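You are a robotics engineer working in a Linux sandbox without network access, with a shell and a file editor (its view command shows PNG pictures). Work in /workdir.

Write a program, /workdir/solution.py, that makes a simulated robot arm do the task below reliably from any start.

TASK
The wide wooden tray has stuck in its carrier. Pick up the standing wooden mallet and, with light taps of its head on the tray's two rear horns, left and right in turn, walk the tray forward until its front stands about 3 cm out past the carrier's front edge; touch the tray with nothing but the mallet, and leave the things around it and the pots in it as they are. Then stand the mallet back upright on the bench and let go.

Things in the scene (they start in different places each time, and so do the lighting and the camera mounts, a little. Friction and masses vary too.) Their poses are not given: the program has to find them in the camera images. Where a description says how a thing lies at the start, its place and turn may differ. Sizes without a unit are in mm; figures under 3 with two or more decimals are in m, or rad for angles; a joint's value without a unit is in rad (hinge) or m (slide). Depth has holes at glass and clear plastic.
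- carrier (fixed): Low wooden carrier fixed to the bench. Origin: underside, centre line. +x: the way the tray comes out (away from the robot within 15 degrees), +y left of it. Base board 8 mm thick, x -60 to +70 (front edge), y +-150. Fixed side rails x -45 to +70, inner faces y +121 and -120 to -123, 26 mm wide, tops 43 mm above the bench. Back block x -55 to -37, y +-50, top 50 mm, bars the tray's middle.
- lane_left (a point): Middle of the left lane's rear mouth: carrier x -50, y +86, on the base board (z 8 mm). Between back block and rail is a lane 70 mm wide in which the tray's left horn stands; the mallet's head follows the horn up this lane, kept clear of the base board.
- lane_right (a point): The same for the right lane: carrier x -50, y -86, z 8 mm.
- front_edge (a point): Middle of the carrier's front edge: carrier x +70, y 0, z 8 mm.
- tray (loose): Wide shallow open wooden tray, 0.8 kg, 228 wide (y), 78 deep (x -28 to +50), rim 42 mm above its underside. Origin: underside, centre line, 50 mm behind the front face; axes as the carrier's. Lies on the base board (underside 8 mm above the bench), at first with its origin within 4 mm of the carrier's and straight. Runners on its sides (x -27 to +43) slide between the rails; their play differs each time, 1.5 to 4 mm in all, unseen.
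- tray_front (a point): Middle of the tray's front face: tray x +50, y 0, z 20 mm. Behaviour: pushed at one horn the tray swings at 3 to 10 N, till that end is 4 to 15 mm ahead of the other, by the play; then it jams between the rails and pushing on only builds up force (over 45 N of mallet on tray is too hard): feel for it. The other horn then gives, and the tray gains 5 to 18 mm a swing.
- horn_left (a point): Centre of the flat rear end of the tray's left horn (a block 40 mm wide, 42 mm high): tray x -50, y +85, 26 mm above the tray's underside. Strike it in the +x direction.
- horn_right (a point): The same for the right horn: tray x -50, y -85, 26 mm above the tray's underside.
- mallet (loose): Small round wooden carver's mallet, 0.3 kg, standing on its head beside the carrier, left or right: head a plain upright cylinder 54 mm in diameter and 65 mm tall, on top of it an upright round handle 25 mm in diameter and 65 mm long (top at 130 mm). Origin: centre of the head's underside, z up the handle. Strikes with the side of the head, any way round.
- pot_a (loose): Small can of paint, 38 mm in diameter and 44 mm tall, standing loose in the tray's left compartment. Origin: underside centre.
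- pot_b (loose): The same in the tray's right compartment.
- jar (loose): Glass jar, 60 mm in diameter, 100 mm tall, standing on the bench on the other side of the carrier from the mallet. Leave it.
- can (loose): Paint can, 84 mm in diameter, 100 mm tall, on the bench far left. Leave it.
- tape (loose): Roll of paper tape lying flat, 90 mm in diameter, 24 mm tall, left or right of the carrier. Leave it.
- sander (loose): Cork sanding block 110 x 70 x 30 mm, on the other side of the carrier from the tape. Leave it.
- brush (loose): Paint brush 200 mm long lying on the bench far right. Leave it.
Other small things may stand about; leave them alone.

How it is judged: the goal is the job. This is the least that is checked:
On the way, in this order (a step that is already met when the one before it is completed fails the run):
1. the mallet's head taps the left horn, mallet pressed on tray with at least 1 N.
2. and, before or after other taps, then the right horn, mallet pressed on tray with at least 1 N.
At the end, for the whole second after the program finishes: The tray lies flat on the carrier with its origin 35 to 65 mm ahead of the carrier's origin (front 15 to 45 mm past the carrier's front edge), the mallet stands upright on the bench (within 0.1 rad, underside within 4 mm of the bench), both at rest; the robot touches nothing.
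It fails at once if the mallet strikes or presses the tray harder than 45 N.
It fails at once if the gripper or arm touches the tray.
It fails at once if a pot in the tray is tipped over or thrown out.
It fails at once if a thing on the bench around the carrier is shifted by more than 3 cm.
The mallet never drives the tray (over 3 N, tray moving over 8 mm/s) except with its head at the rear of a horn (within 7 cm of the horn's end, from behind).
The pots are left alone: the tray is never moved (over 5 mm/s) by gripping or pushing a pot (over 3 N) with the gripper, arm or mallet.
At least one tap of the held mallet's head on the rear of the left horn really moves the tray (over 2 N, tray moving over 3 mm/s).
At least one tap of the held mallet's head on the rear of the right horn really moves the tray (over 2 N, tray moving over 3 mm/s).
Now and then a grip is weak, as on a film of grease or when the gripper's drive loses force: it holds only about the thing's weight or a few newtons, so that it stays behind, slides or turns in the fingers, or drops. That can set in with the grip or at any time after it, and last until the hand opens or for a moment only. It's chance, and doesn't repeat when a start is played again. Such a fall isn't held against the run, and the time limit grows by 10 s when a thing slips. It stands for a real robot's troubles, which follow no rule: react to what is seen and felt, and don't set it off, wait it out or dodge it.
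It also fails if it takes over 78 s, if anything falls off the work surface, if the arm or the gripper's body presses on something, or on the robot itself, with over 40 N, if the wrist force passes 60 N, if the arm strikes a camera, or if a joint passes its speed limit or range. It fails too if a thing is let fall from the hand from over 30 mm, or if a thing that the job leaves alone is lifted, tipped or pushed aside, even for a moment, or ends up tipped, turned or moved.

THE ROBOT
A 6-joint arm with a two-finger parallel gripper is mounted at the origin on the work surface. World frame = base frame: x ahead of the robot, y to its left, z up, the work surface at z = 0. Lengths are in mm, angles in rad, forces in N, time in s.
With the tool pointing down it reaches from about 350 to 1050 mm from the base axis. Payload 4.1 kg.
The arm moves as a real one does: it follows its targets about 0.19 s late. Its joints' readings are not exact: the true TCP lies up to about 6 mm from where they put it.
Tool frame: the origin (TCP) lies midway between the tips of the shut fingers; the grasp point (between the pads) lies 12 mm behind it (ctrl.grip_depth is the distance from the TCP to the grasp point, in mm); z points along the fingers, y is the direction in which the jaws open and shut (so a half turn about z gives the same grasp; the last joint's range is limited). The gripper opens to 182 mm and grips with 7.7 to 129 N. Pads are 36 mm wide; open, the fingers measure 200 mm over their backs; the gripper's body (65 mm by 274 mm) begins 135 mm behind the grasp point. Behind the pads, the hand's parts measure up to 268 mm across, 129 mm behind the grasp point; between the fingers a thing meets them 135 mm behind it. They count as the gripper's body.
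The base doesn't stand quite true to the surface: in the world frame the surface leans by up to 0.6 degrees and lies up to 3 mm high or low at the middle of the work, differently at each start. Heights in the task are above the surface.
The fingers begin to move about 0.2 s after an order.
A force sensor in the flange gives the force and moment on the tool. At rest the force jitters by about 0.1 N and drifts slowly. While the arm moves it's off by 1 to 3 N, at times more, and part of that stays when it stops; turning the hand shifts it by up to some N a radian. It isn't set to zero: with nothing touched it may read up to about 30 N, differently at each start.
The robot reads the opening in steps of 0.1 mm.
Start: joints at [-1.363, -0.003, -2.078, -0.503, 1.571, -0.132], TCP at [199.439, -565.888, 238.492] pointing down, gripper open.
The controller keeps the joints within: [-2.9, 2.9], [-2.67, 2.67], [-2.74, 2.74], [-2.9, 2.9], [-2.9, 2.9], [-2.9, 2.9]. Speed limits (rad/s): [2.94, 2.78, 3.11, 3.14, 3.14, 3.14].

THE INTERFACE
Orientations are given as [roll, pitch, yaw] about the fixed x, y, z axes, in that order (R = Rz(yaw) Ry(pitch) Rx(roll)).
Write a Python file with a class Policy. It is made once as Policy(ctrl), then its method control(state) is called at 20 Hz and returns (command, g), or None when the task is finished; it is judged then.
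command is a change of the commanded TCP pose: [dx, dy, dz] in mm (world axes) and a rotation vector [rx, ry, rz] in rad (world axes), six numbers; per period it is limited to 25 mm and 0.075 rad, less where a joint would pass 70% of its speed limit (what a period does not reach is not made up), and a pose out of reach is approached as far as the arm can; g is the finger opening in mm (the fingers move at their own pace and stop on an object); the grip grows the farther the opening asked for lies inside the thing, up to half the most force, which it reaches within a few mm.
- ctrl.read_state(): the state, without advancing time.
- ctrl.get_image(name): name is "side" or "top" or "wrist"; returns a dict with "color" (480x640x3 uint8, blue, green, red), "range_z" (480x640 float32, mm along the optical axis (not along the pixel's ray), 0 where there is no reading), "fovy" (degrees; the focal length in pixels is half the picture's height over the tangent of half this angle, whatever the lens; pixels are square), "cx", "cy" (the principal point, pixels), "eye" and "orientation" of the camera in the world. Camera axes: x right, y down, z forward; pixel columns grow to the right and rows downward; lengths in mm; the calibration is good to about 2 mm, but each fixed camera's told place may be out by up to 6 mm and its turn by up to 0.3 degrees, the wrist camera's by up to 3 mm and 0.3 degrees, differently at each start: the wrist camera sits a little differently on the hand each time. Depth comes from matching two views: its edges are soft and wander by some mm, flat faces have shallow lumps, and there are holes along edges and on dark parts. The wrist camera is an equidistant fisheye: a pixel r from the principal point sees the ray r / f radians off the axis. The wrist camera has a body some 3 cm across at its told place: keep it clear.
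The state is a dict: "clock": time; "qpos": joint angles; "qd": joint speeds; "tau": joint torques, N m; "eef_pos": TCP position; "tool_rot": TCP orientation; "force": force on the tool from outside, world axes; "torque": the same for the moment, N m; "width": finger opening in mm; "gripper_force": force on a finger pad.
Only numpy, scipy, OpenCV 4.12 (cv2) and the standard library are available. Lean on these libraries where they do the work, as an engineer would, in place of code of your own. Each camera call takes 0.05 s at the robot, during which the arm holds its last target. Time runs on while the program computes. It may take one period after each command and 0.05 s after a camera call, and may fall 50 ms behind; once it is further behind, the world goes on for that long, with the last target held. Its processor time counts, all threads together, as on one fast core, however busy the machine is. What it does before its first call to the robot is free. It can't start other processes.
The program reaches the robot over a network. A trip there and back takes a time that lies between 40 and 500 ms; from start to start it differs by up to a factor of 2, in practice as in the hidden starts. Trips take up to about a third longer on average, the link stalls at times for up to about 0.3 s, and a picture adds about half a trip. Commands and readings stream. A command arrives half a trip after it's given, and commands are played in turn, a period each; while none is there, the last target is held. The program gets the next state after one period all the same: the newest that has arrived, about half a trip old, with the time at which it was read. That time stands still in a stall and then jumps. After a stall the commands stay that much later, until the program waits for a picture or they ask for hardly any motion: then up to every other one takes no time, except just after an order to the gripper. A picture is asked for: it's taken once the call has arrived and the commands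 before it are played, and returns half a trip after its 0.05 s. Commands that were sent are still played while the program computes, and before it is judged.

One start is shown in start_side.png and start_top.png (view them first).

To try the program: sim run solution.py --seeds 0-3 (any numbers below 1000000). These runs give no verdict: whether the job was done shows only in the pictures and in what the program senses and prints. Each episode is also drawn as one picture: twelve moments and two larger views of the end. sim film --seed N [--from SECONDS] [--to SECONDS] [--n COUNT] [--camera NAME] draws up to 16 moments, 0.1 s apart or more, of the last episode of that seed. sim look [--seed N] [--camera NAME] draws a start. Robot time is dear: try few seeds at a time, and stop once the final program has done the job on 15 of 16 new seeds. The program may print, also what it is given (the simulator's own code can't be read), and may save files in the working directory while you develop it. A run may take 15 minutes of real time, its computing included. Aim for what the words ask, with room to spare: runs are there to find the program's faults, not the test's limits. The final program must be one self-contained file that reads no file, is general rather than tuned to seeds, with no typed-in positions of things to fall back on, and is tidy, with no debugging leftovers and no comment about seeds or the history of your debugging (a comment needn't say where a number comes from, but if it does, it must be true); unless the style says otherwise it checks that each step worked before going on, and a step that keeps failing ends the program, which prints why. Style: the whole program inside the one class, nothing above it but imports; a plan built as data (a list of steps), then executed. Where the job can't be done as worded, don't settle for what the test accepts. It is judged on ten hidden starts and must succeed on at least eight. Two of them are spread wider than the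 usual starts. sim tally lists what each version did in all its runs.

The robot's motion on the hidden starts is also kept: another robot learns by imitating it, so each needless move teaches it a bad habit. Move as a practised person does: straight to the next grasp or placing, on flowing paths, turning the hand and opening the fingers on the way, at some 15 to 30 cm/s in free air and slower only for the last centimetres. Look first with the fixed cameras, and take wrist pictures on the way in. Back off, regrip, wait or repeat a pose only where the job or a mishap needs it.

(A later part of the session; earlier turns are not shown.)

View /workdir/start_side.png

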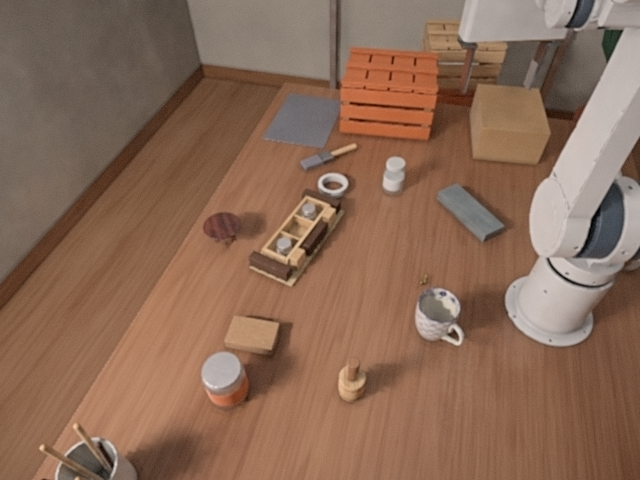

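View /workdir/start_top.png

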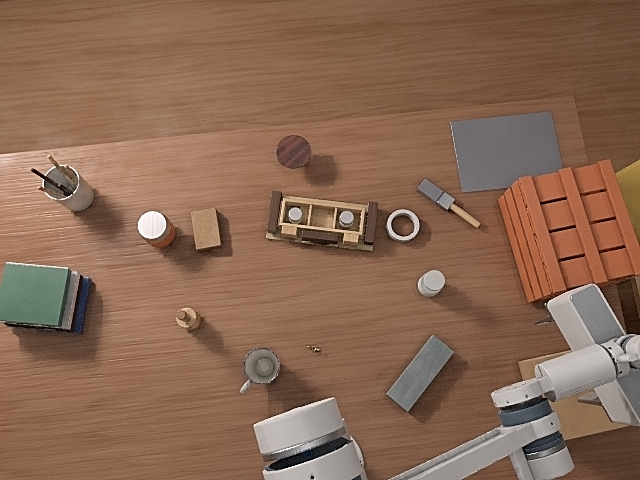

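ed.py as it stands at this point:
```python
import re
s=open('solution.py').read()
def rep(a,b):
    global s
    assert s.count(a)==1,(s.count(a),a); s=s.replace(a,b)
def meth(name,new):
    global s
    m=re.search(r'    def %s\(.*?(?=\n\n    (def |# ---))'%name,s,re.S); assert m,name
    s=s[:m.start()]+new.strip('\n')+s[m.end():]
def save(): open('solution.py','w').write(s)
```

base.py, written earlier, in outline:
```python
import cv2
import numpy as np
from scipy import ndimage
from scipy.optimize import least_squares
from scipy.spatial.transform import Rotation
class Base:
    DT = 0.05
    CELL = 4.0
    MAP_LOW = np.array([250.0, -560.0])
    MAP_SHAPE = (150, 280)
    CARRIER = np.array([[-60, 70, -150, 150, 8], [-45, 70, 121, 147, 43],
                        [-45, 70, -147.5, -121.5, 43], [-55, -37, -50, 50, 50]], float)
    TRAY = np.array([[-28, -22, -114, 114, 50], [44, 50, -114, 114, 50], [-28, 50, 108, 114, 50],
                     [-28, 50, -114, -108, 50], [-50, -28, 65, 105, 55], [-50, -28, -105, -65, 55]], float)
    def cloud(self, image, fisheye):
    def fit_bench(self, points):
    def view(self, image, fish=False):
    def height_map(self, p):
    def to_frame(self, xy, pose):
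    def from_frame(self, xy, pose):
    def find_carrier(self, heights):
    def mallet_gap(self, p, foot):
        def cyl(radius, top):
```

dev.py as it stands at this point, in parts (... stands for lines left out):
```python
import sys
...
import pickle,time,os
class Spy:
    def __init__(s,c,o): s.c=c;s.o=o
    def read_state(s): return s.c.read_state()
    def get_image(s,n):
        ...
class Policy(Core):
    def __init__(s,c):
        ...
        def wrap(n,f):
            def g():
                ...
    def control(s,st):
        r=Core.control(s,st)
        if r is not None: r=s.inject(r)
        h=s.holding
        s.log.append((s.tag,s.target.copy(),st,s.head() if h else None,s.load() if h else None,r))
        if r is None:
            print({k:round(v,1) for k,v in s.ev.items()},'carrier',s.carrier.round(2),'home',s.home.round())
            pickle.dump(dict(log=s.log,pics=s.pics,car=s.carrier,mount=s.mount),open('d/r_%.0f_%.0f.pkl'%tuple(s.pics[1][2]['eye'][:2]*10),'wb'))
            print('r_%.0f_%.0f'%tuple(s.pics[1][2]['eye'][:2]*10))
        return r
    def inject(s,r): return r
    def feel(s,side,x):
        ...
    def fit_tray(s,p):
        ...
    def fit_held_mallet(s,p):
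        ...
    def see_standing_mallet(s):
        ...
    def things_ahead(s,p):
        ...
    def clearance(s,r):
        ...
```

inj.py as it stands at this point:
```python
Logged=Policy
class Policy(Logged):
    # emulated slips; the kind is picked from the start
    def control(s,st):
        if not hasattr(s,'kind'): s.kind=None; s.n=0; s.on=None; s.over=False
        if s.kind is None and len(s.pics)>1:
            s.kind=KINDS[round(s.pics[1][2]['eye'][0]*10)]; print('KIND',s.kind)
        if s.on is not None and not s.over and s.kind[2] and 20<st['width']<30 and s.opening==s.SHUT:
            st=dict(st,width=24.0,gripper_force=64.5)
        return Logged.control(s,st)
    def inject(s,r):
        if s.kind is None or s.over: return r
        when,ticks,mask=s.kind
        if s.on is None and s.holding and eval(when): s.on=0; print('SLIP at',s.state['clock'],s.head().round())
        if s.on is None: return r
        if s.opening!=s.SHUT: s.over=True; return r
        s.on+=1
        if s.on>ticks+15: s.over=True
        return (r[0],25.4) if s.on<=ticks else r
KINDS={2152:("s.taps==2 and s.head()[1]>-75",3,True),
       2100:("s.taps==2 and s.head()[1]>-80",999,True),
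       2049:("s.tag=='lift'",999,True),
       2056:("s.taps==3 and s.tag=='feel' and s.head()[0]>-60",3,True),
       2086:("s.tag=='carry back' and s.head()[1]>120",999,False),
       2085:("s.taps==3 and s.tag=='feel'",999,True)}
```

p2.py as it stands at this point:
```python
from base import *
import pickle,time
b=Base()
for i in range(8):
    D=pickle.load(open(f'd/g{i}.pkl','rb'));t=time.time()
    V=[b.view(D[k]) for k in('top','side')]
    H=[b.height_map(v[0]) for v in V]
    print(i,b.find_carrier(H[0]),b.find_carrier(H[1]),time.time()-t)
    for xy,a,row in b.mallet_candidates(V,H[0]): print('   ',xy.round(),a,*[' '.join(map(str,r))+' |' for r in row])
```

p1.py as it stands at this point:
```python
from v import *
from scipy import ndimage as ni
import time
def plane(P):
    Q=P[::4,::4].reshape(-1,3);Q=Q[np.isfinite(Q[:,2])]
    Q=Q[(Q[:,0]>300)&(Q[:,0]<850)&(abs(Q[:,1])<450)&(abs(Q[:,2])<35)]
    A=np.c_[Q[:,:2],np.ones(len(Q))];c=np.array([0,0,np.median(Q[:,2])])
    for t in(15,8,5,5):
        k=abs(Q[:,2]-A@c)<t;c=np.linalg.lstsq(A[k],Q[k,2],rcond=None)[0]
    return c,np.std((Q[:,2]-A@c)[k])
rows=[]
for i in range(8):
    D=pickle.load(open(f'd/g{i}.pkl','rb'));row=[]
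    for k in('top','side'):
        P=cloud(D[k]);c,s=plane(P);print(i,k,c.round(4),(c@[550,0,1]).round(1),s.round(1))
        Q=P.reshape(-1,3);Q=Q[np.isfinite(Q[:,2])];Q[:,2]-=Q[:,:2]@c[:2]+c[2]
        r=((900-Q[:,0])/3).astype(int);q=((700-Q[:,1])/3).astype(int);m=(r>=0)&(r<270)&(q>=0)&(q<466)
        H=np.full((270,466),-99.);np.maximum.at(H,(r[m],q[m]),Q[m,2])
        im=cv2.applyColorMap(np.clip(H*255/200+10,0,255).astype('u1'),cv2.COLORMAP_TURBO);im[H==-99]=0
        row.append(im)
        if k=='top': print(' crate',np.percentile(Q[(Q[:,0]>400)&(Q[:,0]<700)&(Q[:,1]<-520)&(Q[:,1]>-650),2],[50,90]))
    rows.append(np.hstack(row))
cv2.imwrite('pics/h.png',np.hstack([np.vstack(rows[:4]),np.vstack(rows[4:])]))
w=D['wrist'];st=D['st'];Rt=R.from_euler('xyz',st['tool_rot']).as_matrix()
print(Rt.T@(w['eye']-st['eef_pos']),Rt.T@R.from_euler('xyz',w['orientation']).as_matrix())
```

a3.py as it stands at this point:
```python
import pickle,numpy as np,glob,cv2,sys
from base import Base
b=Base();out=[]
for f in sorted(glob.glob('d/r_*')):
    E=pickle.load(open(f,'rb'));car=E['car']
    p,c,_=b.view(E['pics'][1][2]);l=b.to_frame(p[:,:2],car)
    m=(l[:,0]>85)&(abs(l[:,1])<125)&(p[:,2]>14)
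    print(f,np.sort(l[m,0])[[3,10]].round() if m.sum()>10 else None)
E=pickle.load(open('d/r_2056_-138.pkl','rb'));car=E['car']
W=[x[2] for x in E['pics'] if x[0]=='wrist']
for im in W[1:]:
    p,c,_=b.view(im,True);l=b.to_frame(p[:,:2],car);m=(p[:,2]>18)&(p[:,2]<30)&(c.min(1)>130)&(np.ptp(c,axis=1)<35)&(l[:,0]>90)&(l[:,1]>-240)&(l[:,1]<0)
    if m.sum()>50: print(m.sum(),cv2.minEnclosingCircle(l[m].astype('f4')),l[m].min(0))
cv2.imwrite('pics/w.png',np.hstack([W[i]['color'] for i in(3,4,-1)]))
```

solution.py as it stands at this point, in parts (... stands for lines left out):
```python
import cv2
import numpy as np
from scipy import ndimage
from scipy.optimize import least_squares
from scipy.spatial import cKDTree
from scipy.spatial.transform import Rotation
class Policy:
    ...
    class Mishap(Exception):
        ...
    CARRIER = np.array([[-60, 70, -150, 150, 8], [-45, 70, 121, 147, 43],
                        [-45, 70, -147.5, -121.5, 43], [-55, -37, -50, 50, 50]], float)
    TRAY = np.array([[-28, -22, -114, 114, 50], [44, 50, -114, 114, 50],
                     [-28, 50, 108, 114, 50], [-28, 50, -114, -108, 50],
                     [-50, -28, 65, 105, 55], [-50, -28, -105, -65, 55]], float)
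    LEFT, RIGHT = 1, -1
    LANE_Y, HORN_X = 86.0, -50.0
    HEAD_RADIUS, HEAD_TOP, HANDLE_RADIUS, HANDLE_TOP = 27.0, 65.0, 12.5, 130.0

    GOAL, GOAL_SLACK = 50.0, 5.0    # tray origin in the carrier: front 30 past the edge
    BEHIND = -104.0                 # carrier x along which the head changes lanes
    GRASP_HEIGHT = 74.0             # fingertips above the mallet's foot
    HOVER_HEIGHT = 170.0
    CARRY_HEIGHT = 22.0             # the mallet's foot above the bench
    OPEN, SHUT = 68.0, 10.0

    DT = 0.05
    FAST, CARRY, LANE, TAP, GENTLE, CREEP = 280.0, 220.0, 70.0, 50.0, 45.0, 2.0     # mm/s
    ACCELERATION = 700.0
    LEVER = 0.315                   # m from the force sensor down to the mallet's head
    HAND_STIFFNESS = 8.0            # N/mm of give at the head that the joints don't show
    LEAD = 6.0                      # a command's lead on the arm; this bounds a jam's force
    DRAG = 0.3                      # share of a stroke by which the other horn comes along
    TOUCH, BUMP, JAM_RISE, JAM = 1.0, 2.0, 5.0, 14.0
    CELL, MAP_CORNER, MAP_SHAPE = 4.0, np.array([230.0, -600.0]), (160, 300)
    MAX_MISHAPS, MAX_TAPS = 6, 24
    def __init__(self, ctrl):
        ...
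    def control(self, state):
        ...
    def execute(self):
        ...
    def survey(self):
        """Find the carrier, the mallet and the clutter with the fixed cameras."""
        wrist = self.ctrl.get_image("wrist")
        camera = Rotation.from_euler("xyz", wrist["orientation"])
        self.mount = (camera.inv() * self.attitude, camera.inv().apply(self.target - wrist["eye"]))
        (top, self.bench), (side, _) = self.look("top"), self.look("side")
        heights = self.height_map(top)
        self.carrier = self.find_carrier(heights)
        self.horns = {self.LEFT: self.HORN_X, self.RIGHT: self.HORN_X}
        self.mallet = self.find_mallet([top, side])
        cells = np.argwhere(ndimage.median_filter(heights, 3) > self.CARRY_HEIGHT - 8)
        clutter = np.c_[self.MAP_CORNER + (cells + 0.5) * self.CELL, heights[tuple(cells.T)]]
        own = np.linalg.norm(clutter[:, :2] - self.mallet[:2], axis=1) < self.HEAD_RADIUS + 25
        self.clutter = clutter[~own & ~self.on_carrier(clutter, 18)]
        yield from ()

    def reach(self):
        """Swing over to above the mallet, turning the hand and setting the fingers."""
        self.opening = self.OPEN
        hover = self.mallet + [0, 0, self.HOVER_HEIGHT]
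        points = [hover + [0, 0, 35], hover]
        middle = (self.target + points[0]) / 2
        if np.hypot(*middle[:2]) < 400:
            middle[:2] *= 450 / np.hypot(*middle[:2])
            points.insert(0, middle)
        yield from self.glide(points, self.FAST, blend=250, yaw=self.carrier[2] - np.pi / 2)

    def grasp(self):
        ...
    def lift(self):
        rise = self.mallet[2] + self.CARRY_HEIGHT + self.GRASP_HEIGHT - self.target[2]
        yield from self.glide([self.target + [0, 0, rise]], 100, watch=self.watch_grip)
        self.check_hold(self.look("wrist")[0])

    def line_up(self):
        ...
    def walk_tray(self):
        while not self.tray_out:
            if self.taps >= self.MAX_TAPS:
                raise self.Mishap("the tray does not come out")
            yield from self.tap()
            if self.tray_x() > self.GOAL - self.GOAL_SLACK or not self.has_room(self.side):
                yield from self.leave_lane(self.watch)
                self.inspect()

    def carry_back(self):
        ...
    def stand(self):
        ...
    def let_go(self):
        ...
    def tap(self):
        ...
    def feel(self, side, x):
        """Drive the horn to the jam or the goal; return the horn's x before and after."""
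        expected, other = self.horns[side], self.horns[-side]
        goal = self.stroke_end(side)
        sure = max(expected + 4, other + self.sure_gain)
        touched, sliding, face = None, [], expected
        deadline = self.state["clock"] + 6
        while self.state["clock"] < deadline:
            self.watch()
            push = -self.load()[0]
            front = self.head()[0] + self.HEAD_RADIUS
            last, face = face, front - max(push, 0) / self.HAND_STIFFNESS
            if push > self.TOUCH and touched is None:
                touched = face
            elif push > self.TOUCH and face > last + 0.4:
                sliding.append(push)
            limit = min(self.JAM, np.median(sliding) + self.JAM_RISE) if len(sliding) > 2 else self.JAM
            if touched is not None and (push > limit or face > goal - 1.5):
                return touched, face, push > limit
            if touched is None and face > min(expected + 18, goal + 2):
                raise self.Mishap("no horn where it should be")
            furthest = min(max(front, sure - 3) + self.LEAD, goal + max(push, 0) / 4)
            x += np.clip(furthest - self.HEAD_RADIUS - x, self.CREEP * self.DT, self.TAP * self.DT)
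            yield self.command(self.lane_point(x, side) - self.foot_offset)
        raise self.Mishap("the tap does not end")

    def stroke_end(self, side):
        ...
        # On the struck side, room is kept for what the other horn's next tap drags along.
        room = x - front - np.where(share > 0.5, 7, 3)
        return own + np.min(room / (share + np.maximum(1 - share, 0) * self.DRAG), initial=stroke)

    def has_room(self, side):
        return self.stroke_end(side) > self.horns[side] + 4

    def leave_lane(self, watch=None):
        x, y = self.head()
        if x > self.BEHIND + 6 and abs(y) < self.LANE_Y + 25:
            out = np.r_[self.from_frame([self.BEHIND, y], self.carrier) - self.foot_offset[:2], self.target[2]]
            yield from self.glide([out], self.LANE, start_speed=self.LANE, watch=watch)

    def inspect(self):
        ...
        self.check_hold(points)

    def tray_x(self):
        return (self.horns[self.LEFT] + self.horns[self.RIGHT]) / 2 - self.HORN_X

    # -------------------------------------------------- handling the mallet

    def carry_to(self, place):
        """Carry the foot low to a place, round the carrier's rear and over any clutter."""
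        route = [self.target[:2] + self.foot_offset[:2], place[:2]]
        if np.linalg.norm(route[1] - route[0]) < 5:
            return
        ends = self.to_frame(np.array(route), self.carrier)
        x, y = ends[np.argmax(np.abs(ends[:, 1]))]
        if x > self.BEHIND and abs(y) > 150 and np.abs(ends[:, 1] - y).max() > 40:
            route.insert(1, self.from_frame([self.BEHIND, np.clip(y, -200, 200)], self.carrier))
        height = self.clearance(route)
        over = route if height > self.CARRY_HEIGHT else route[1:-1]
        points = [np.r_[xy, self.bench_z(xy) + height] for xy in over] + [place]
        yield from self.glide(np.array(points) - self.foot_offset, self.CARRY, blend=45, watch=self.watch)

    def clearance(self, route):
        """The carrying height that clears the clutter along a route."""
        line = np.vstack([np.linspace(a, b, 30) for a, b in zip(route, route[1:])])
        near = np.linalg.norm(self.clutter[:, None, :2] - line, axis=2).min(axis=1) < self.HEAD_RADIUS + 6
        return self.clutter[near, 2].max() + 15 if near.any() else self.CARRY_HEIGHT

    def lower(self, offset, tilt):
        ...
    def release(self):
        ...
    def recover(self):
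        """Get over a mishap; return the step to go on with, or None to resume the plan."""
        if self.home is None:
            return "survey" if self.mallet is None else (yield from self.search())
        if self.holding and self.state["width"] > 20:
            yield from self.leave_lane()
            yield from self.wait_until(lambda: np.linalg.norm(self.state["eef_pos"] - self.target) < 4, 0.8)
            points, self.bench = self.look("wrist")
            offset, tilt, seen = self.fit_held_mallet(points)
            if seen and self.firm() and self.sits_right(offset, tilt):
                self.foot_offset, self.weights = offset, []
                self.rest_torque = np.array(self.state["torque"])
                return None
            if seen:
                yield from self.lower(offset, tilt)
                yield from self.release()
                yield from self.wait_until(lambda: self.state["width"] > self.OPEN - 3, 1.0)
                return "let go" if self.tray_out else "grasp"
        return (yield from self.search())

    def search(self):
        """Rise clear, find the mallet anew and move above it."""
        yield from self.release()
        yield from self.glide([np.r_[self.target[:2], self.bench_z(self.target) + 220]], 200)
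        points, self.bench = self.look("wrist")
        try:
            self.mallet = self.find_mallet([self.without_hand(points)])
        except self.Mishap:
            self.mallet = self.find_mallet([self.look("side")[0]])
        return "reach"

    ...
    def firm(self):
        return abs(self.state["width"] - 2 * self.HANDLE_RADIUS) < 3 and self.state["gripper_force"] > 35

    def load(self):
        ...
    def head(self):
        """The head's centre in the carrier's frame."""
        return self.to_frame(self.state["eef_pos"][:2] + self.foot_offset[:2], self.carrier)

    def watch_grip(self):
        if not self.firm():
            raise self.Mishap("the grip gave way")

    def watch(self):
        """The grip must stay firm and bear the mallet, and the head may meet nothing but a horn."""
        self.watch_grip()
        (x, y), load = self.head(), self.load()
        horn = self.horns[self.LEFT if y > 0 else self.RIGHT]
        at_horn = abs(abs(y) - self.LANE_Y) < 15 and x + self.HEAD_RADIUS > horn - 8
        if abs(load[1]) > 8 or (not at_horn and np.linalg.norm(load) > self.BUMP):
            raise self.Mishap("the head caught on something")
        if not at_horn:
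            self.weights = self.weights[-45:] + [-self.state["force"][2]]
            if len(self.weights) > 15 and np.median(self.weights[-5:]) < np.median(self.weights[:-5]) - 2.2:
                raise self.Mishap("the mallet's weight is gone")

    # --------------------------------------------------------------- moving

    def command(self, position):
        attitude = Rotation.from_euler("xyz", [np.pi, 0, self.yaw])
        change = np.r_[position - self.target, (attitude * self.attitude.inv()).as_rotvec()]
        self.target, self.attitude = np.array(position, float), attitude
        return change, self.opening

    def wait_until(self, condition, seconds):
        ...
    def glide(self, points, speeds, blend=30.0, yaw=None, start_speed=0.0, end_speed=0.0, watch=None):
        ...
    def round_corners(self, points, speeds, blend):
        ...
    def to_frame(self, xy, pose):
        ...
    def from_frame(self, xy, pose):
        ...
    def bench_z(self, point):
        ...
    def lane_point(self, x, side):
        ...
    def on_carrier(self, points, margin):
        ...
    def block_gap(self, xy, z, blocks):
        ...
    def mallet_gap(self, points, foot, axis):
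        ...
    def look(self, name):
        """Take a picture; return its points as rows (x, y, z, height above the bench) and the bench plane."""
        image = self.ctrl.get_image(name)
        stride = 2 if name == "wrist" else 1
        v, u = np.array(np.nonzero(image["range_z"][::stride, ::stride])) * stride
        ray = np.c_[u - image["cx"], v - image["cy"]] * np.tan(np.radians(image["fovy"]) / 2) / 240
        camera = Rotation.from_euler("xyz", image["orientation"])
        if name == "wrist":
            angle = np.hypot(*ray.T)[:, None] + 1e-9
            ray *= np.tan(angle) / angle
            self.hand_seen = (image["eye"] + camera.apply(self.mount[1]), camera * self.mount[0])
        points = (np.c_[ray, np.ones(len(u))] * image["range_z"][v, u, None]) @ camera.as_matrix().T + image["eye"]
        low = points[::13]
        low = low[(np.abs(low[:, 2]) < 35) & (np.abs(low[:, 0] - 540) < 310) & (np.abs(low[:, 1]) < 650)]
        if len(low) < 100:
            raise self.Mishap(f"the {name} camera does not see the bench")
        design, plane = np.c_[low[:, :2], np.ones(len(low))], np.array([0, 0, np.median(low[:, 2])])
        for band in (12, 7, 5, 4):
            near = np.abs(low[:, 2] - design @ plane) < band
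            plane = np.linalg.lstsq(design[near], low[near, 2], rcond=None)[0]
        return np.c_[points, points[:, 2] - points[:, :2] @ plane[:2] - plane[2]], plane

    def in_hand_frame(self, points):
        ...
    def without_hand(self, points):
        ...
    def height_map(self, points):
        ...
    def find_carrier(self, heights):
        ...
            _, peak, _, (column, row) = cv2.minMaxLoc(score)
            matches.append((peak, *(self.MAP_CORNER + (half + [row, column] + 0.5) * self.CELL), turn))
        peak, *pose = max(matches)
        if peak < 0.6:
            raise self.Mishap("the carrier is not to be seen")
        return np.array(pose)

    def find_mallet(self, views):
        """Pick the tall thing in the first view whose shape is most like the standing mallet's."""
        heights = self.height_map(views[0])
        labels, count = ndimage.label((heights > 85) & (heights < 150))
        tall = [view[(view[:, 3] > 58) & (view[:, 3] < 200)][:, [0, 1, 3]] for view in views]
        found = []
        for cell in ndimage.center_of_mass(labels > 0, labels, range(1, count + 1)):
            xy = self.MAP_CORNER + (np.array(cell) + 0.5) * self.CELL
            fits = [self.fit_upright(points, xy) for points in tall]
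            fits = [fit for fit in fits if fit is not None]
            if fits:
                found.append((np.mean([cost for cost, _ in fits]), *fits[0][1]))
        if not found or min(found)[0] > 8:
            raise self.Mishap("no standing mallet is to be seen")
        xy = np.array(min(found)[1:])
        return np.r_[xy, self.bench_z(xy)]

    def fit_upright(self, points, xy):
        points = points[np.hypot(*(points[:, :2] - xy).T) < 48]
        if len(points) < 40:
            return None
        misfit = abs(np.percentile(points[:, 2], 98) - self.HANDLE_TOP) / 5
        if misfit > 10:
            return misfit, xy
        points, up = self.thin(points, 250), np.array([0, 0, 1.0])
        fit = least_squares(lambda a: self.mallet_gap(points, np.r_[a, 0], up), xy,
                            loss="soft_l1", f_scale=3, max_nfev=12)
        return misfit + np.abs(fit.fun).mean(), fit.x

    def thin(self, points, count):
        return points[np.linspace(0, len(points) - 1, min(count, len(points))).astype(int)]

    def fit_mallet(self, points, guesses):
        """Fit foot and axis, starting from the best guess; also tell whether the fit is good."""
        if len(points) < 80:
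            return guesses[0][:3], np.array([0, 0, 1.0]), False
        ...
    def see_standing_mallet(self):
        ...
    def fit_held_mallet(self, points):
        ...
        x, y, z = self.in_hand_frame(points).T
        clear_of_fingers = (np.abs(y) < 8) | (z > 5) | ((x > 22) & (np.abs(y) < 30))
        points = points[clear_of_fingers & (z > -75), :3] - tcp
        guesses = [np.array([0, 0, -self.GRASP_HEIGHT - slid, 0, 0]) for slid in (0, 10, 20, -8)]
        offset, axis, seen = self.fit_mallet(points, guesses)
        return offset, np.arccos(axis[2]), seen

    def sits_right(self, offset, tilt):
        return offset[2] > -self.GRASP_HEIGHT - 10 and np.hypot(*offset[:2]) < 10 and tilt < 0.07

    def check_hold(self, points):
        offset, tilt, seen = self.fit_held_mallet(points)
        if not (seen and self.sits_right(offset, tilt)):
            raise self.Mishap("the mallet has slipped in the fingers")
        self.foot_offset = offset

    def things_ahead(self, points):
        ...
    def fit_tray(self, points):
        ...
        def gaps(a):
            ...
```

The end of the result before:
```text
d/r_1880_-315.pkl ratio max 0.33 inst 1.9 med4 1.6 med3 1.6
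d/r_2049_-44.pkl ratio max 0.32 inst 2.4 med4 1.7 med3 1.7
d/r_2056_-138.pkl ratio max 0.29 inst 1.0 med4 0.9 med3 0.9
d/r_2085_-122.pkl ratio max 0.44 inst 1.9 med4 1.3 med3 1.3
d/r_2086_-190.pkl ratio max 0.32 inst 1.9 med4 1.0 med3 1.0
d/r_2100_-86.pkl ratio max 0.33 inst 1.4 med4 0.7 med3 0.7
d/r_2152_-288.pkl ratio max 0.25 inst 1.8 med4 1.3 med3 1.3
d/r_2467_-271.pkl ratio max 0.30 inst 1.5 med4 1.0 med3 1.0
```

```bash
cd /workdir; cat > e3.py <<'E'
from ed import *
meth('watch','''
    def watch(self):
        """The grip must stay firm and bear the mallet, and the head may meet nothing but a horn."""
        self.watch_grip()
        (x, y), load = self.head(), self.load()
        horn = self.horns[self.LEFT if y > 0 else self.RIGHT]
        at_horn = abs(abs(y) - self.LANE_Y) < 15 and x + self.HEAD_RADIUS > horn - 8
        if abs(load[1]) > 8 or (not at_horn and np.linalg.norm(load) > self.BUMP):
            raise self.Mishap("the head caught on something")
        # Friction on a horn bears some of the weight; a foot that has slid down bears more.
        self.weights = self.weights[-60:] + [0.4 * max(-load[0], 0) - self.state["force"][2]]
        if len(self.weights) > 10:
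            loss = np.median(self.weights) - np.array(self.weights[-4:])
            if loss[-1] > 3.8 or np.median(loss) > 2.3:
                raise self.Mishap("the mallet's foot has come down on something")
''')
meth('leave_lane','''
    def leave_lane(self):
        out = self.lane_point(self.BEHIND, -self.side) - self.foot_offset
        yield from self.glide([out], self.LANE, start_speed=self.LANE, watch=self.watch)
''')
rep("self.leave_lane(self.watch)","self.leave_lane()")
rep("            yield from self.leave_lane()\n            yield from self.wait_until","            yield from self.back_off()\n            yield from self.wait_until")
rep('''    def search(self):''','''    def back_off(self):
        """Take the load off: go back to where the hand was felt, and up and out if that is in a lane."""
        x, y = self.head()
        points = [np.r_[self.state["eef_pos"][:2], self.target[2]]]
        if abs(y) < 150 and x > self.BEHIND + 8:
            out = self.from_frame([self.BEHIND, y], self.carrier) - self.foot_offset[:2]
            points = [np.r_[(3 * points[0][:2] + out) / 4, self.target[2] + 8], np.r_[out, self.target[2] + 8]]
        yield from self.glide(points, 110, start_speed=110)

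    def search(self):''')
rep('self.state["gripper_force"] > 35','self.state["gripper_force"] > self.FIRM')
rep("    OPEN, SHUT = 68.0, 10.0\n","    OPEN, SHUT = 68.0, 10.0\n    FIRM = 56.0                     # a sound grip presses with 64\n")
save()
s=open('/workdir/dev.py').read()
s=s.replace("        if r is None:\n            print({","        if h and (np.linalg.norm(s.load())>30): print('   HIGH',round(st['clock'],2),s.head().round(1),s.load().round(1),st['force'].round(1))\n        if r is None:\n            print({")
open('/workdir/dev.py','w').write(s)
s=open('inj.py').read()
s=s.replace("return (r[0],25.4) if","return (r[0],25.4 if ticks!=8 else 60) if")
s=s[:s.index('KINDS={')]+'''KINDS={2152:("s.taps==2 and s.head()[1]>-80",8,False),
       2100:("s.taps==3 and s.tag=='feel' and s.head()[0]>-70",8,False),
       2049:("s.taps==2 and s.head()[1]>20",3,True),
       2056:("s.taps==3 and s.tag=='feel' and s.head()[0]>-60",3,True),
       2086:("s.taps==1 and s.head()[1]<-30",999,True),
       2085:("s.taps==3 and s.tag=='feel'",999,True)}
'''
open('inj.py','w').write(s)
E
python3 e3.py; python3 dev.py inj.py; sim run run.py --seeds 0-5 | grep -v "side .* exp"
```

```text
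seed 0: ran (36.55 s, 0.21 s of it while the program computed)
  peaks (forces smoothed over 0.04 s; joint_speed as a share of its limit): {'wrist_N': 14.45, 'joint_speed': 0.28}
  printed:
    KIND ('s.taps==2 and s.head()[1]>-80', 8, False)
      stand [ -1.6 -10.8  -5.2] [0.005 0.    1.   ] h -0.7
      held [ -1.   -1.  -76.5] 0.012 True
      tray 0.0 -> -0.0 [-50.3 -49.7] [-6.898e+00  5.401e+00 -6.000e-03]
      held [ -1.   -0.1 -76.5] 0.015 True
    SLIP at 13.075 [-94. -78.]
    13.4 s, walk the tray: the grip gave way
      held [ -3.2   9.3 -91.2] 0.304 False
      stand [ 1.2 -0.8 -0.9] [ 0.004 -0.002  1.   ] h -0.8
      held [ -0.2   0.5 -76.1] 0.014 True
    19.4 s, line up: the head caught on something
      held [  0.    0.7 -76.2] 0.01 True
      tray 14.9 -> 17.9 [-36.4 -27.9] [0. 0. 0.]
      held [  0.    0.3 -76.3] 0.008 True
      tray 48.0 -> 48.9 [ 1.3 -3.6] [0. 0. 0.]
      held [ -0.1   0.5 -76.2] 0.009 True
      held [  0.6   0.7 -76.3] 0.011 True
      stand [-0.3 -1.6 -0.4] [0.005 0.003 1.   ] h -0.8
    The mallet stands. After 5 taps the tray's front is 29 mm past the carrier's edge.
    {'survey': 0.0, 'reach': 0.0, 'grasp': 4.5, 'lift': 6.2, 'line up': 6.7, 'walk the tray': 8.1, 'carry back': 30.8, 'stand': 32.4, 'let go': 33.6} carrier [ 5.0754e+02  4.4630e+01 -2.5000e-01] home [544. 283.   6.]
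    r_2152_-288
seed 1: ran (35.78 s, 0.11 s of it while the program computed)
  peaks (forces smoothed over 0.04 s; joint_speed as a share of its limit): {'wrist_N': 17.09, 'joint_speed': 0.24}
  printed:
    KIND ("s.taps==3 and s.tag=='feel' and s.head()[0]>-70", 8, False)
      stand [ 5.8 -9.4 -0.5] [ 0.007 -0.007  1.   ] h -0.1
      held [  1.6  -0.  -75.5] 0.012 True
      tray 0.0 -> -3.0 [-53.3 -52.7] [-2.414 -2.11   0.004]
      held [  1.8   0.4 -75.6] 0.012 True
    SLIP at 15.925 [-69. -90.]
    16.3 s, walk the tray: the grip gave way
      held [  8.9  -6.6 -98.1] 0.044 True
      stand [-0.6 -1.1  0.1] [ 0.016 -0.002  1.   ] h 0.0
      held [  1.    1.8 -74.2] 0.02 True
      tray 19.4 -> 27.7 [-22.3 -22.4] [0. 0. 0.]
      held [  2.2   1.1 -74.4] 0.001 True
      tray 47.9 -> 48.3 [-3.3 -0. ] [0. 0. 0.]
      held [  1.9   1.6 -74.4] 0.011 True
      held [  2.1   1.7 -74.4] 0.007 True
      stand [-0.1  0.3  0.1] [ 0.021 -0.006  1.   ] h 0.1
    The mallet stands. After 6 taps the tray's front is 28 mm past the carrier's edge.
    {'survey': 0.0, 'reach': 0.0, 'grasp': 4.1, 'lift': 5.8, 'line up': 6.2, 'walk the tray': 7.7, 'carry back': 29.8, 'stand': 32.1, 'let go': 33.1} carrier [5.9538e+02 6.5300e+00 2.1000e-01] home [542. 222.  -1.]
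    r_2100_-86
seed 2: stopped at 12.87 s: the force at the wrist passed 60 N (12.87 s, 0.13 s of it while the program computed)
  peaks (forces smoothed over 0.04 s; joint_speed as a share of its limit): {'wrist_N': 62.23, 'joint_speed': 0.31}
  printed:
    KIND ('s.taps==2 and s.head()[1]>20', 3, True)
      stand [-12.7   7.1  -5.1] [ 0.018 -0.027  0.999] h 0.8
      held [ -1.9   1.3 -75.3] 0.037 True
      tray 0.0 -> -0.4 [-49.9 -50.9] [ 4.402e+00 -9.808e+00 -1.000e-03]
      held [  0.4   0.3 -75.5] 0.01 True
    SLIP at 12.325 [-102.   20.]
    12.7 s, walk the tray: the mallet's foot has come down on something
seed 3: ran (31.77 s, 0.23 s of it while the program computed)
  peaks (forces smoothed over 0.04 s; joint_speed as a share of its limit): {'wrist_N': 18.66, 'joint_speed': 0.24}
  printed:
    KIND ("s.taps==3 and s.tag=='feel' and s.head()[0]>-60", 3, True)
      stand [-2.4 11.5 -1.8] [-0.019 -0.018  1.   ] h 0.1
      held [  0.6   2.4 -75.4] 0.017 True
      tray 0.0 -> -4.8 [-54.1 -55.5] [-1.400e+00 -1.161e+01  3.000e-03]
      ahead 201 [ 104. -116.]
      held [  1.5   1.7 -75.6] 0.017 True
    SLIP at 16.3667 [-59. -88.]
    17.2 s, walk the tray: the mallet's foot has come down on something
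      held [ -0.1   1.4 -90.4] 0.014 True
      stand [-1.3 -0.3 -0.2] [-0.001 -0.008  1.   ] h -0.2
      held [  0.9   1.9 -74.8] 0.012 True
      tray 24.3 -> 36.4 [-18.4  -8.8] [0. 0. 0.]
      held [  1.4   1.5 -74.9] 0.009 True
      tray 48.0 -> 49.0 [ 5.7 -7.8] [0. 0. 0.]
      held [  0.7   1.5 -74.8] 0.007 True
      held [  1.5   2.1 -74.8] 0.017 True
      stand [ 1.3 -0.5  0.1] [-0.008 -0.013  1.   ] h 0.3
    The mallet stands. After 4 taps the tray's front is 29 mm past the carrier's edge.
    {'survey': 0.0, 'reach': 0.0, 'grasp': 2.5, 'lift': 4.3, 'line up': 4.7, 'walk the tray': 6.5, 'carry back': 25.9, 'stand': 27.7, 'let go': 28.8} carrier [ 5.6815e+02 -1.2607e+02  4.0000e-02] home [ 365. -276.   -4.]
    r_2056_-138
seed 4: ran (34.85 s, 0.1 s of it while the program computed)
  peaks (forces smoothed over 0.04 s; joint_speed as a share of its limit): {'wrist_N': 18.12, 'joint_speed': 0.27}
  printed:
    KIND ('s.taps==1 and s.head()[1]<-30', 999, True)
      stand [  1.  -12.5   4.4] [0.007 0.002 1.   ] h -0.2
      held [ -0.6  -1.1 -75.5] 0.026 True
      tray 0.0 -> -0.5 [-49.7 -51.2] [-2.127  3.751  0.006]
      held [  0.3  -1.1 -75.7] 0.016 True
    SLIP at 12.95 [-103.  -38.]
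    13.5 s, walk the tray: the mallet's foot has come down on something
      held [   5.2   -0.  -105.7] 0.037 True
      stand [ 1.  -1.1 -0.2] [0.011 0.009 1.   ] h -0.3
      held [ -0.4   0.3 -74.7] 0.019 True
      tray 5.1 -> 11.9 [-39.8 -36.4] [0. 0. 0.]
      held [ -0.    0.  -74.8] 0.014 True
      tray 45.1 -> 47.8 [ 5.1 -9.5] [0. 0. 0.]
      held [  0.7  -0.1 -74.8] 0.009 True
      held [  0.8   0.1 -74.9] 0.003 True
      stand [ 0.5 -0.7 -0.2] [-0.003  0.01   1.   ] h -0.3
    The mallet stands. After 4 taps the tray's front is 28 mm past the carrier's edge.
    {'survey': 0.0, 'reach': 0.0, 'grasp': 5.0, 'lift': 6.9, 'line up': 7.3, 'walk the tray': 9.8, 'carry back': 28.3, 'stand': 30.8, 'let go': 32.0} carrier [ 5.6684e+02 -6.2780e+01 -2.0000e-01] home [442. 445.  -1.]
    r_2086_-190
seed 5: ran (43.63 s, 0.12 s of it while the program computed)
  peaks (forces smoothed over 0.04 s; joint_speed as a share of its limit): {'wrist_N': 22.93, 'joint_speed': 0.26}
  printed:
    KIND ("s.taps==3 and s.tag=='feel'", 999, True)
      stand [-5.6 -7.2  1. ] [-0.01  -0.024  1.   ] h 0.5
      held [ -1.2  -0.4 -75.3] 0.015 True
      tray 0.0 -> -4.0 [-53.5 -54.5] [ 3.67  -1.174  0.027]
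      held [ -0.5  -0.  -75.3] 0.012 True
    SLIP at 15.1333 [-100.  -72.]
    15.6 s, walk the tray: the mallet's foot has come down on something
      held [   4.    -0.9 -106.1] 0.038 True
      stand [ 2.4 -0.5  0.4] [ 0.012 -0.013  1.   ] h 0.4
      held [ -2.    0.8 -75.2] 0.027 True
      tray 8.3 -> 14.7 [-37.1 -33.4] [0. 0. 0.]
      held [ -0.8   1.1 -75.2] 0.014 True
      tray 48.2 -> 50.8 [-0.6  2.1] [0. 0. 0.]
      held [ -0.9   1.1 -75.3] 0.015 True
      held [  0.2   1.2 -75.3] 0.009 True
      stand [ 0.4 -0.1  0.1] [ 0.004 -0.011  1.   ] h 0.5
    The mallet stands. After 9 taps the tray's front is 31 mm past the carrier's edge.
    {'survey': 0.0, 'reach': 0.0, 'grasp': 4.7, 'lift': 6.4, 'line up': 6.8, 'walk the tray': 8.0, 'carry back': 37.6, 'stand': 39.8, 'let go': 40.9} carrier [ 5.5406e+02  9.3640e+01 -1.1000e-01] home [525. 320.  -2.]
    r_2085_-122
seed 0 drawn, picture: /workdir/pics/film_30_0.png
seed 1 drawn, picture: /workdir/pics/film_30_1.png
seed 2 drawn, picture: /workdir/pics/film_30_2.png
seed 3 drawn, picture: /workdir/pics/film_30_3.png
seed 4 drawn, picture: /workdir/pics/film_30_4.png
seed 5 drawn, picture: /workdir/pics/film_30_5.png
6 run
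```

```bash
cd /workdir; python3 - <<'E'
import pickle,numpy as np
L=pickle.load(open('d/r_2152_-288.pkl','rb'))['log']
for l in L:
    s=l[2]
    if 18.2<s['clock']<19.8: print(l[0],round(s['clock'],2),None if l[3] is None else (l[3].round(1),l[4].round(1)),s['eef_pos'].round(1),s['force'].round(1),s['torque'].round(2),s['width'])
E
```

```text
grasp 18.23 None [409.3  79.1 121.8] [  8.6   3.1 -11.6] [ 0.2  -0.21  0.08] 67.95
grasp 18.27 None [409.1  79.1 114.8] [  9.3   4.2 -11.7] [ 0.18 -0.21  0.07] 67.95
grasp 18.3 None [408.9  79.1 111.4] [ 10.1   4.1 -11.5] [ 0.17 -0.23  0.08] 67.95
grasp 18.37 None [408.4  79.1 102.9] [  9.2   4.1 -10.9] [ 0.19 -0.22  0.09] 67.95
grasp 18.38 None [408.3  79.1 101.9] [  9.5   5.  -11. ] [ 0.21 -0.21  0.08] 67.95
grasp 18.38 None [408.3  79.1 101.9] [  9.5   5.  -11. ] [ 0.21 -0.21  0.08] 67.95
grasp 18.5 None [407.6  79.1  89.8] [  8.6   4.1 -12.1] [ 0.18 -0.22  0.08] 67.95
grasp 18.57 None [407.3  79.1  85.3] [  8.8   4.8 -11.8] [ 0.2  -0.23  0.07] 67.95
grasp 18.62 None [407.   79.1  82.7] [  8.6   5.1 -13.2] [ 0.2  -0.2   0.08] 67.95
grasp 18.68 None [407.1  79.1  81.6] [  9.1   4.6 -12.2] [ 0.2  -0.2   0.08] 67.95
grasp 18.73 None [407.4  79.1  81.2] [  8.9   4.8 -11.8] [ 0.2  -0.19  0.08] 67.95
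grasp 18.77 None [407.8  79.1  81.2] [  8.8   4.5 -11.8] [ 0.2  -0.19  0.07] 63.9
grasp 18.83 None [408.2  79.1  81.4] [  8.7   5.  -11.6] [ 0.19 -0.21  0.07] 52.5
grasp 18.87 None [408.3  79.1  81.5] [  9.    4.6 -11.8] [ 0.2  -0.2   0.08] 44.849999999999994
grasp 18.93 None [408.4  79.1  81.5] [  9.    4.3 -11.7] [ 0.21 -0.2   0.09] 30.749999999999996
lift 18.98 (array([-104.7,    8.8]), array([-0.1,  0. ])) [408.3  79.1  81.4] [  8.7   4.3 -14.9] [ 0.22 -0.18  0.08] 24.15
lift 19.02 (array([-105. ,    8.8]), array([-0.7,  0.1])) [408.   79.1  81.1] [  7.4   4.4 -11.4] [ 0.27 -0.    0.09] 24.15
lift 19.07 (array([-104.9,    8.8]), array([-0.9, -0.1])) [408.1  79.1  81.1] [  8.3   4.  -10.5] [0.24 0.05 0.09] 24.15
lift 19.12 (array([-104.8,    8.8]), array([-1.5, -0.2])) [408.1  79.1  81.1] [ 7.5  4.2 -7.6] [0.24 0.25 0.07] 24.15
lift 19.17 (array([-104.8,    8.8]), array([-1.8, -0.3])) [408.2  79.1  81.1] [ 7.5  4.6 -6.6] [0.23 0.36 0.08] 24.15
lift 19.21 (array([-104.8,    8.8]), array([-1.8, -0.3])) [408.2  79.1  81.1] [ 7.   4.4 -5.8] [0.24 0.35 0.1 ] 24.15
lift 19.27 (array([-104.8,    8.8]), array([-1.8, -0.3])) [408.2  79.1  81.1] [ 7.   4.5 -5.7] [0.23 0.37 0.07] 24.15
lift 19.32 (array([-104.9,    8.8]), array([0.3, 0.1])) [408.1  79.1  81.1] [  9.7   4.3 -15.1] [ 0.19 -0.33  0.09] 24.15
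line up 19.36 (array([-105.9,    9. ]), array([2.3, 0.3])) [407.3  79.1  81.1] [ 10.8   3.7 -11.2] [ 0.12 -0.95  0.09] 24.15
line up 19.68 (array([-108.5,    8.4]), array([0.1, 0. ])) [404.7  79.1  97.7] [  8.8   4.8 -14.7] [ 0.2  -0.25  0.08] 24.15
line up 19.73 (array([-107.1,    8.9]), array([0., 0.])) [405.9  79.1  99.7] [  9.1   4.5 -14. ] [ 0.21 -0.27  0.08] 24.15
```

```bash
cd /workdir; cat > e4.py <<'E'
from ed import *
rep('''        image = self.ctrl.get_image(name)
''','''        image = self.ctrl.get_image(name)
        self.state = self.ctrl.read_state()
''')
rep('''        self.check_hold(self.look("wrist")[0])''','''        self.check_hold(self.look("wrist")[0], slide=5)''')
rep("def check_hold(self, points):","def check_hold(self, points, slide=SLIDE):")
rep("if not (seen and self.sits_right(offset, tilt)):","if not (seen and self.sits_right(offset, tilt, slide)):")
rep("def sits_right(self, offset, tilt):","def sits_right(self, offset, tilt, slide=SLIDE):")
rep("-self.GRASP_HEIGHT - 10 and","-self.GRASP_HEIGHT - slide and")
rep("    FIRM = 56.0 ","    SLIDE = 9.0                     # sliding down the pads by more calls for a new grip\n    FIRM = 56.0 ")
meth('back_off','''
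    def back_off(self):
        """Take the load off: go back to where the hand was felt, and up and out if at the carrier."""
        x, y = self.head()
        points = [np.r_[self.state["eef_pos"][:2], self.target[2]]]
        if abs(y) < 150:
            out = self.from_frame([min(x, self.BEHIND), y], self.carrier) - self.foot_offset[:2]
            points = [np.r_[xy, self.target[2] + 8] for xy in ((3 * points[0][:2] + out) / 4, out)]
        yield from self.glide(points, 120, start_speed=120)
''')
meth('carry_to','''
    def carry_to(self, place):
        """Carry the foot low to a place, round the carrier's rear and over any clutter."""
        start = self.target[:2] + self.foot_offset[:2]
        if np.linalg.norm(place[:2] - start) < 5:
            return
        ends = self.to_frame(np.array([start, place[:2]]), self.carrier)
        corners = [self.from_frame([self.BEHIND, np.clip(y, -200, 200)], self.carrier)
                   for x, y in ends if x > self.BEHIND + 6 and np.ptp(ends[:, 1]) > 40]
        route = [start, *corners, place[:2]]
        height = self.clearance(route)
        over, blend = (route, 15) if height > self.CARRY_HEIGHT else (corners, 45)
        points = [np.r_[xy, self.bench_z(xy) + height] for xy in over] + [place]
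        yield from self.glide(np.array(points) - self.foot_offset, self.CARRY, blend, watch=self.watch)
''')
rep("self.HEAD_RADIUS + 6\n","self.HEAD_RADIUS + 10\n")
rep("if np.hypot(*middle[:2]) < 400:","if np.hypot(*middle[:2]) < 400 < np.linalg.norm(hover - self.target):")
rep('''            if touched is not None and (push > limit or face > goal - 1.5):
                return touched, face, push > limit
            if touched is None and face > min(expected + 18, goal + 2):
''','''            if push > limit or face > goal - 1.5:
                return face if touched is None else touched, face, push > limit
            if touched is None and face > expected + 18:
''')
meth('find_mallet','''
    def find_mallet(self, views):
        """Pick the tall thing whose shape is most like the standing mallet's."""
        heights = np.max([self.height_map(view) for view in views], axis=0)
        labels, count = ndimage.label((heights > 88) & (heights < 150))
        tall = [view[(view[:, 3] > 58) & (view[:, 3] < 200)][:, [0, 1, 3]] for view in views]
        found = []
        for cell in ndimage.center_of_mass(labels > 0, labels, range(1, count + 1)):
            xy = self.MAP_CORNER + (np.array(cell) + 0.5) * self.CELL
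            fits = np.array([fit for points in tall if (fit := self.fit_upright(points, xy))])
            if len(fits):
                found.append((0.7 * fits[:, 0].min() + 0.3 * fits[:, 0].max(), *fits[:, 1:].mean(axis=0)))
        if not found or min(found)[0] > 7.5:
            raise self.Mishap("no standing mallet is to be seen")
        xy = np.array(min(found)[1:])
        return np.r_[xy, self.bench_z(xy)]
''')
meth('fit_upright','''
    def fit_upright(self, points, xy):
        """Fit a standing mallet near xy; return (misfit, x, y), or None if too little is seen."""
        points = points[np.hypot(*(points[:, :2] - xy).T) < 48]
        if len(points) < 40:
            return None
        misfit = abs(np.percentile(points[:, 2], 98) - self.HANDLE_TOP) / 5
        if misfit > 8:
            return misfit + 10, *xy
        points, up = self.thin(points, 250), np.array([0, 0, 1.0])
        fit = least_squares(lambda a: self.mallet_gap(points, np.r_[a, 0], up), xy,
                            loss="soft_l1", f_scale=3, max_nfev=12)
        return misfit + np.minimum(np.abs(fit.fun), 15).mean(), *fit.x
''')
rep("self.HEAD_RADIUS + 25","self.HEAD_RADIUS + 28")
save()
E
python3 e4.py; cat > a4.py <<'E'
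import pickle,numpy as np,cv2,time
from solution import Policy
out=[]
for i in range(8):
    D=pickle.load(open(f'd/g{i}.pkl','rb'))
    class C:
        def read_state(s): return D['st']
        def get_image(s,n): return D[n]
    P=Policy(C());log=[];f=P.fit_upright
    P.fit_upright=lambda *a:(log.append(f(*a)),log[-1])[1]
    t=time.time();list(P.survey())
    print(i,P.mallet.round(),'%.2fs'%(time.time()-t),[tuple(np.round(l).astype(int).tolist()) for l in sorted(filter(None,log))[:5]])
    img=np.zeros((320,600,3),'u1')
    for x,y,h in P.clutter: cv2.circle(img,(int((600-y)/2),int((870-x)/2)),1,(255,min(255,h*4),0) ,-1)
    cv2.circle(img,(int((600-P.mallet[1])/2),int((870-P.mallet[0])/2)),13,(0,0,255))
    c=P.from_frame([[-60,-150],[70,-150],[70,150],[-60,150]],P.carrier);cv2.polylines(img,[np.c_[(600-c[:,1])/2,(870-c[:,0])/2].astype('i4')],1,(0,255,0))
    img[:,0]=255;img[0]=255;out.append(img)
out.append(img*0)
cv2.imwrite('pics/h.png',np.vstack([np.hstack(out[k:k+3]) for k in(0,3,6)]))
from base import Base
b=Base();E=pickle.load(open('d/r_2056_-138.pkl','rb'))
p,c,_=b.view([x[2] for x in E['pics'] if x[0]=='wrist'][3],True);m=np.hypot(p[:,0]-315,p[:,1]+5)<35;print('nut',np.sort(p[m,2])[-20:].round(),p[m][np.argmax(p[m,2])])
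E
python3 a4.py
```

View /workdir/pics/h.png

```text
0 [541. 287.  12.] 0.43s [(2, 540, 283), (3, 542, 291), (10, 811, 584), (10, 782, 596), (11, 785, 591)]
1 [539. 227.  -1.] 0.38s [(2, 541, 219), (4, 537, 235), (8, 804, 602), (9, 815, 611), (10, 467, -322)]
2 [ 418. -338.   -0.] 0.34s [(4, 419, -337), (4, 417, -338), (11, 826, 593), (11, 805, 586), (11, 503, 385)]
3 [ 366. -285.   -3.] 0.35s [(4, 366, -289), (5, 366, -280), (8, 802, 582), (10, 810, 591), (10, 808, 591)]
4 [442. 452.  -5.] 0.32s [(2, 438, 447), (3, 445, 457), (9, 814, 594), (11, 803, 598), (12, 459, -334)]
5 [530. 324.  -3.] 0.35s [(2, 527, 325), (4, 534, 322), (10, 805, 592), (11, 462, -333), (11, 772, 601)]
6 [453. 369.   6.] 0.35s [(2, 454, 372), (4, 452, 366), (11, 515, -348), (12, 662, 406), (13, 662, 394)]
7 [395. 368.  -4.] 0.37s [(2, 392, 370), (5, 398, 365), (8, 799, 587), (9, 808, 591), (9, 777, 599)]
nut [ 30.  32.  33.  35.  35.  38.  38.  39.  39.  40.  43.  43.  44.  46.
  59.  78.  98. 123. 157. 160.] [316.72114675 -36.38350746 159.95514237]
```

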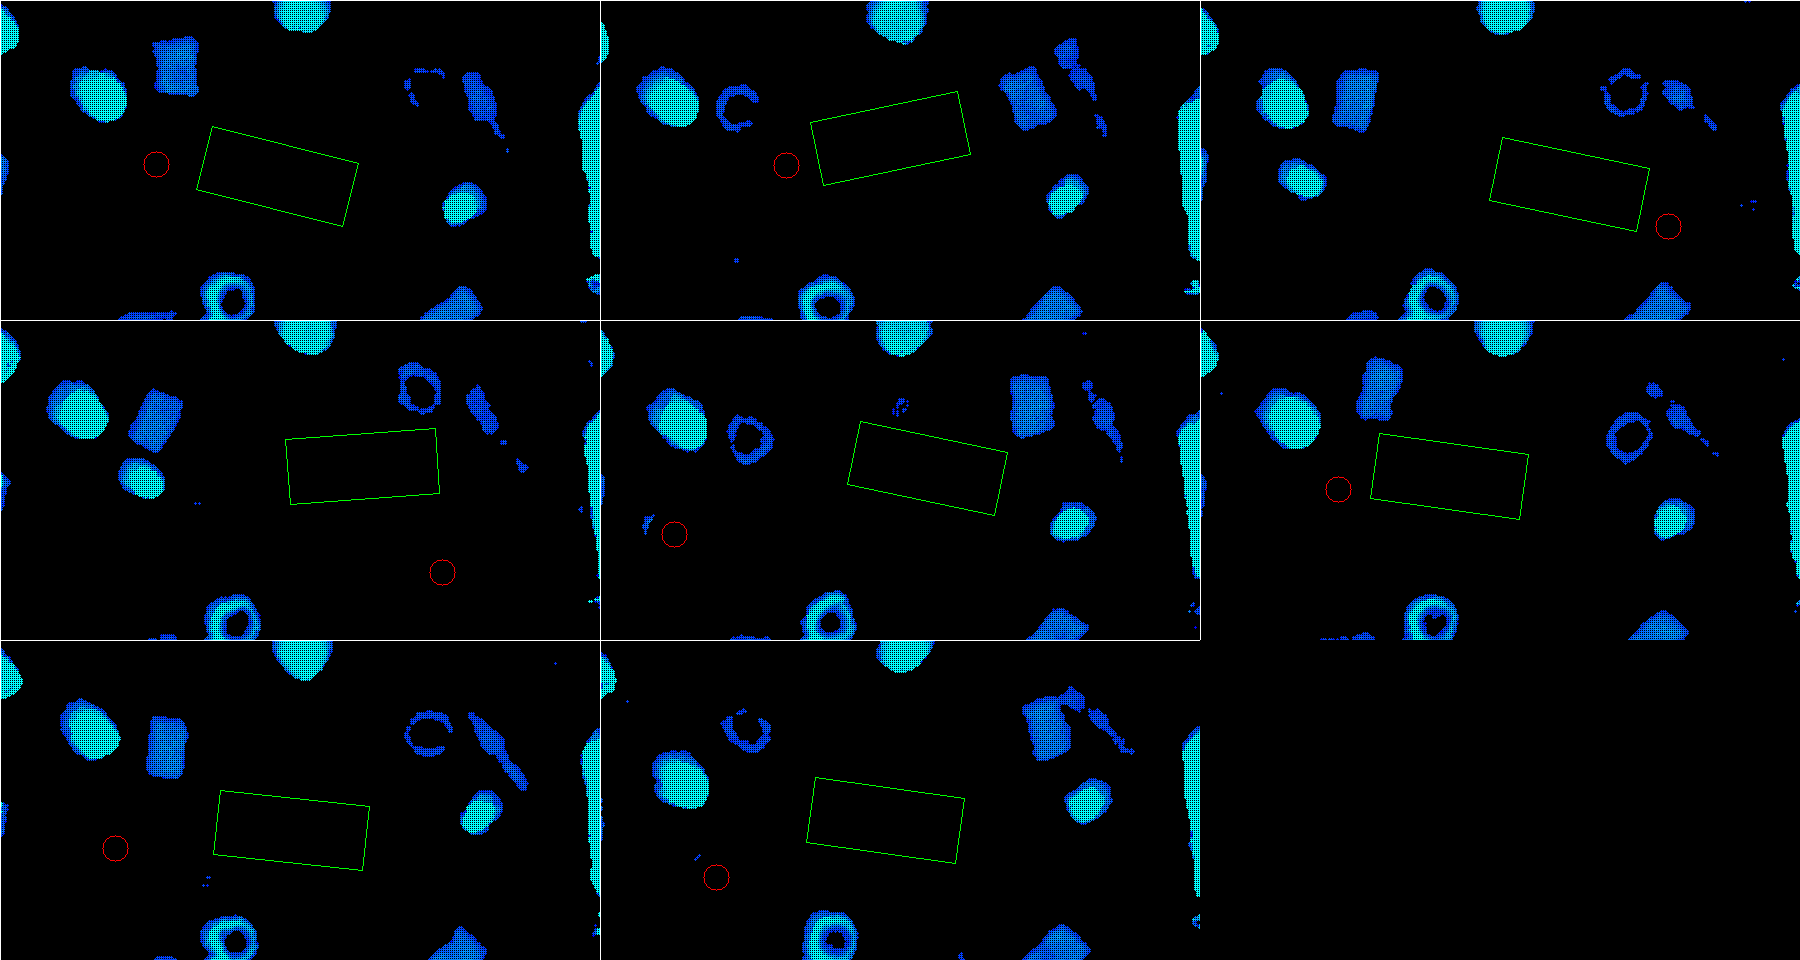

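```bash
cd /workdir; cat > e5.py <<'E'
from ed import *
rep('''        cells = np.argwhere(ndimage.median_filter(heights, 3) > self.CARRY_HEIGHT - 8)
''','''        blobs, _ = ndimage.label(ndimage.median_filter(heights, 3) > self.CARRY_HEIGHT - 9)
        cells = np.argwhere((blobs > 0) & (np.bincount(blobs.ravel())[blobs] >= 14))
''')
rep('''        if misfit > 8:
''','''        misfit += 10 * max(np.mean(points[:, 2] > 88) - 0.5, 0)     # most of what shows is the head
        if misfit > 8:
''')
save()
E
python3 e5.py; python3 a4.py | head -8; python3 - <<'E'
import pickle,numpy as np,glob
from base import Base
b=Base()
for f in sorted(glob.glob('d/r_*')):
  E=pickle.load(open(f,'rb'))
  for n,t,im in E['pics'][3:]:
    if n!='wrist':continue
    p,c,_=b.view(im,True);m=(np.hypot(p[:,0]-320,p[:,1]+5)<30)&(p[:,2]<40)&(p[:,2]>5)
    if m.sum()>30 and im['eye'][2]<360 and im['eye'][0]>400: print(f,m.sum(),np.percentile(p[m,2],[50,95,100]).round(),p[m,:2].mean(0).round(),p[m,0].max().round());break
E
```

```text
0 [541. 287.  12.] 0.44s [(2, 540, 283), (3, 542, 291), (11, 782, 596), (11, 785, 591), (12, 811, 584)]
1 [539. 227.  -1.] 0.40s [(2, 541, 219), (4, 537, 235), (9, 804, 602), (10, 815, 611), (11, 770, 603)]
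2 [ 418. -338.   -0.] 0.40s [(4, 419, -337), (4, 417, -338), (12, 826, 593), (12, 805, 586), (13, 286, 160)]
3 [ 366. -285.   -3.] 0.43s [(4, 366, -289), (5, 366, -280), (9, 802, 582), (11, 810, 591), (11, 808, 591)]
4 [442. 452.  -5.] 0.28s [(2, 438, 447), (3, 445, 457), (9, 814, 594), (12, 803, 598), (14, 258, 166)]
5 [530. 324.  -3.] 0.27s [(2, 527, 325), (4, 534, 322), (10, 805, 592), (11, 772, 601), (12, 780, 593)]
6 [453. 369.   6.] 0.31s [(2, 454, 372), (4, 452, 366), (13, 268, 170), (14, 264, 105), (14, 515, -348)]
7 [395. 368.  -4.] 0.37s [(2, 392, 370), (5, 398, 365), (8, 799, 587), (9, 808, 591), (10, 777, 599)]
d/r_1880_-315.pkl 250 [ 9. 16. 18.] [299.  -5.] 306.0
d/r_2056_-138.pkl 341 [10. 19. 40.] [302.  -1.] 340.0
d/r_2085_-122.pkl 152 [ 8. 17. 19.] [298.  -2.] 304.0
d/r_2086_-190.pkl 292 [ 9. 16. 19.] [299.  -5.] 307.0
d/r_2100_-86.pkl 228 [ 9. 16. 19.] [299.  -4.] 308.0
d/r_2152_-288.pkl 299 [ 9. 16. 18.] [299.  -4.] 307.0
```

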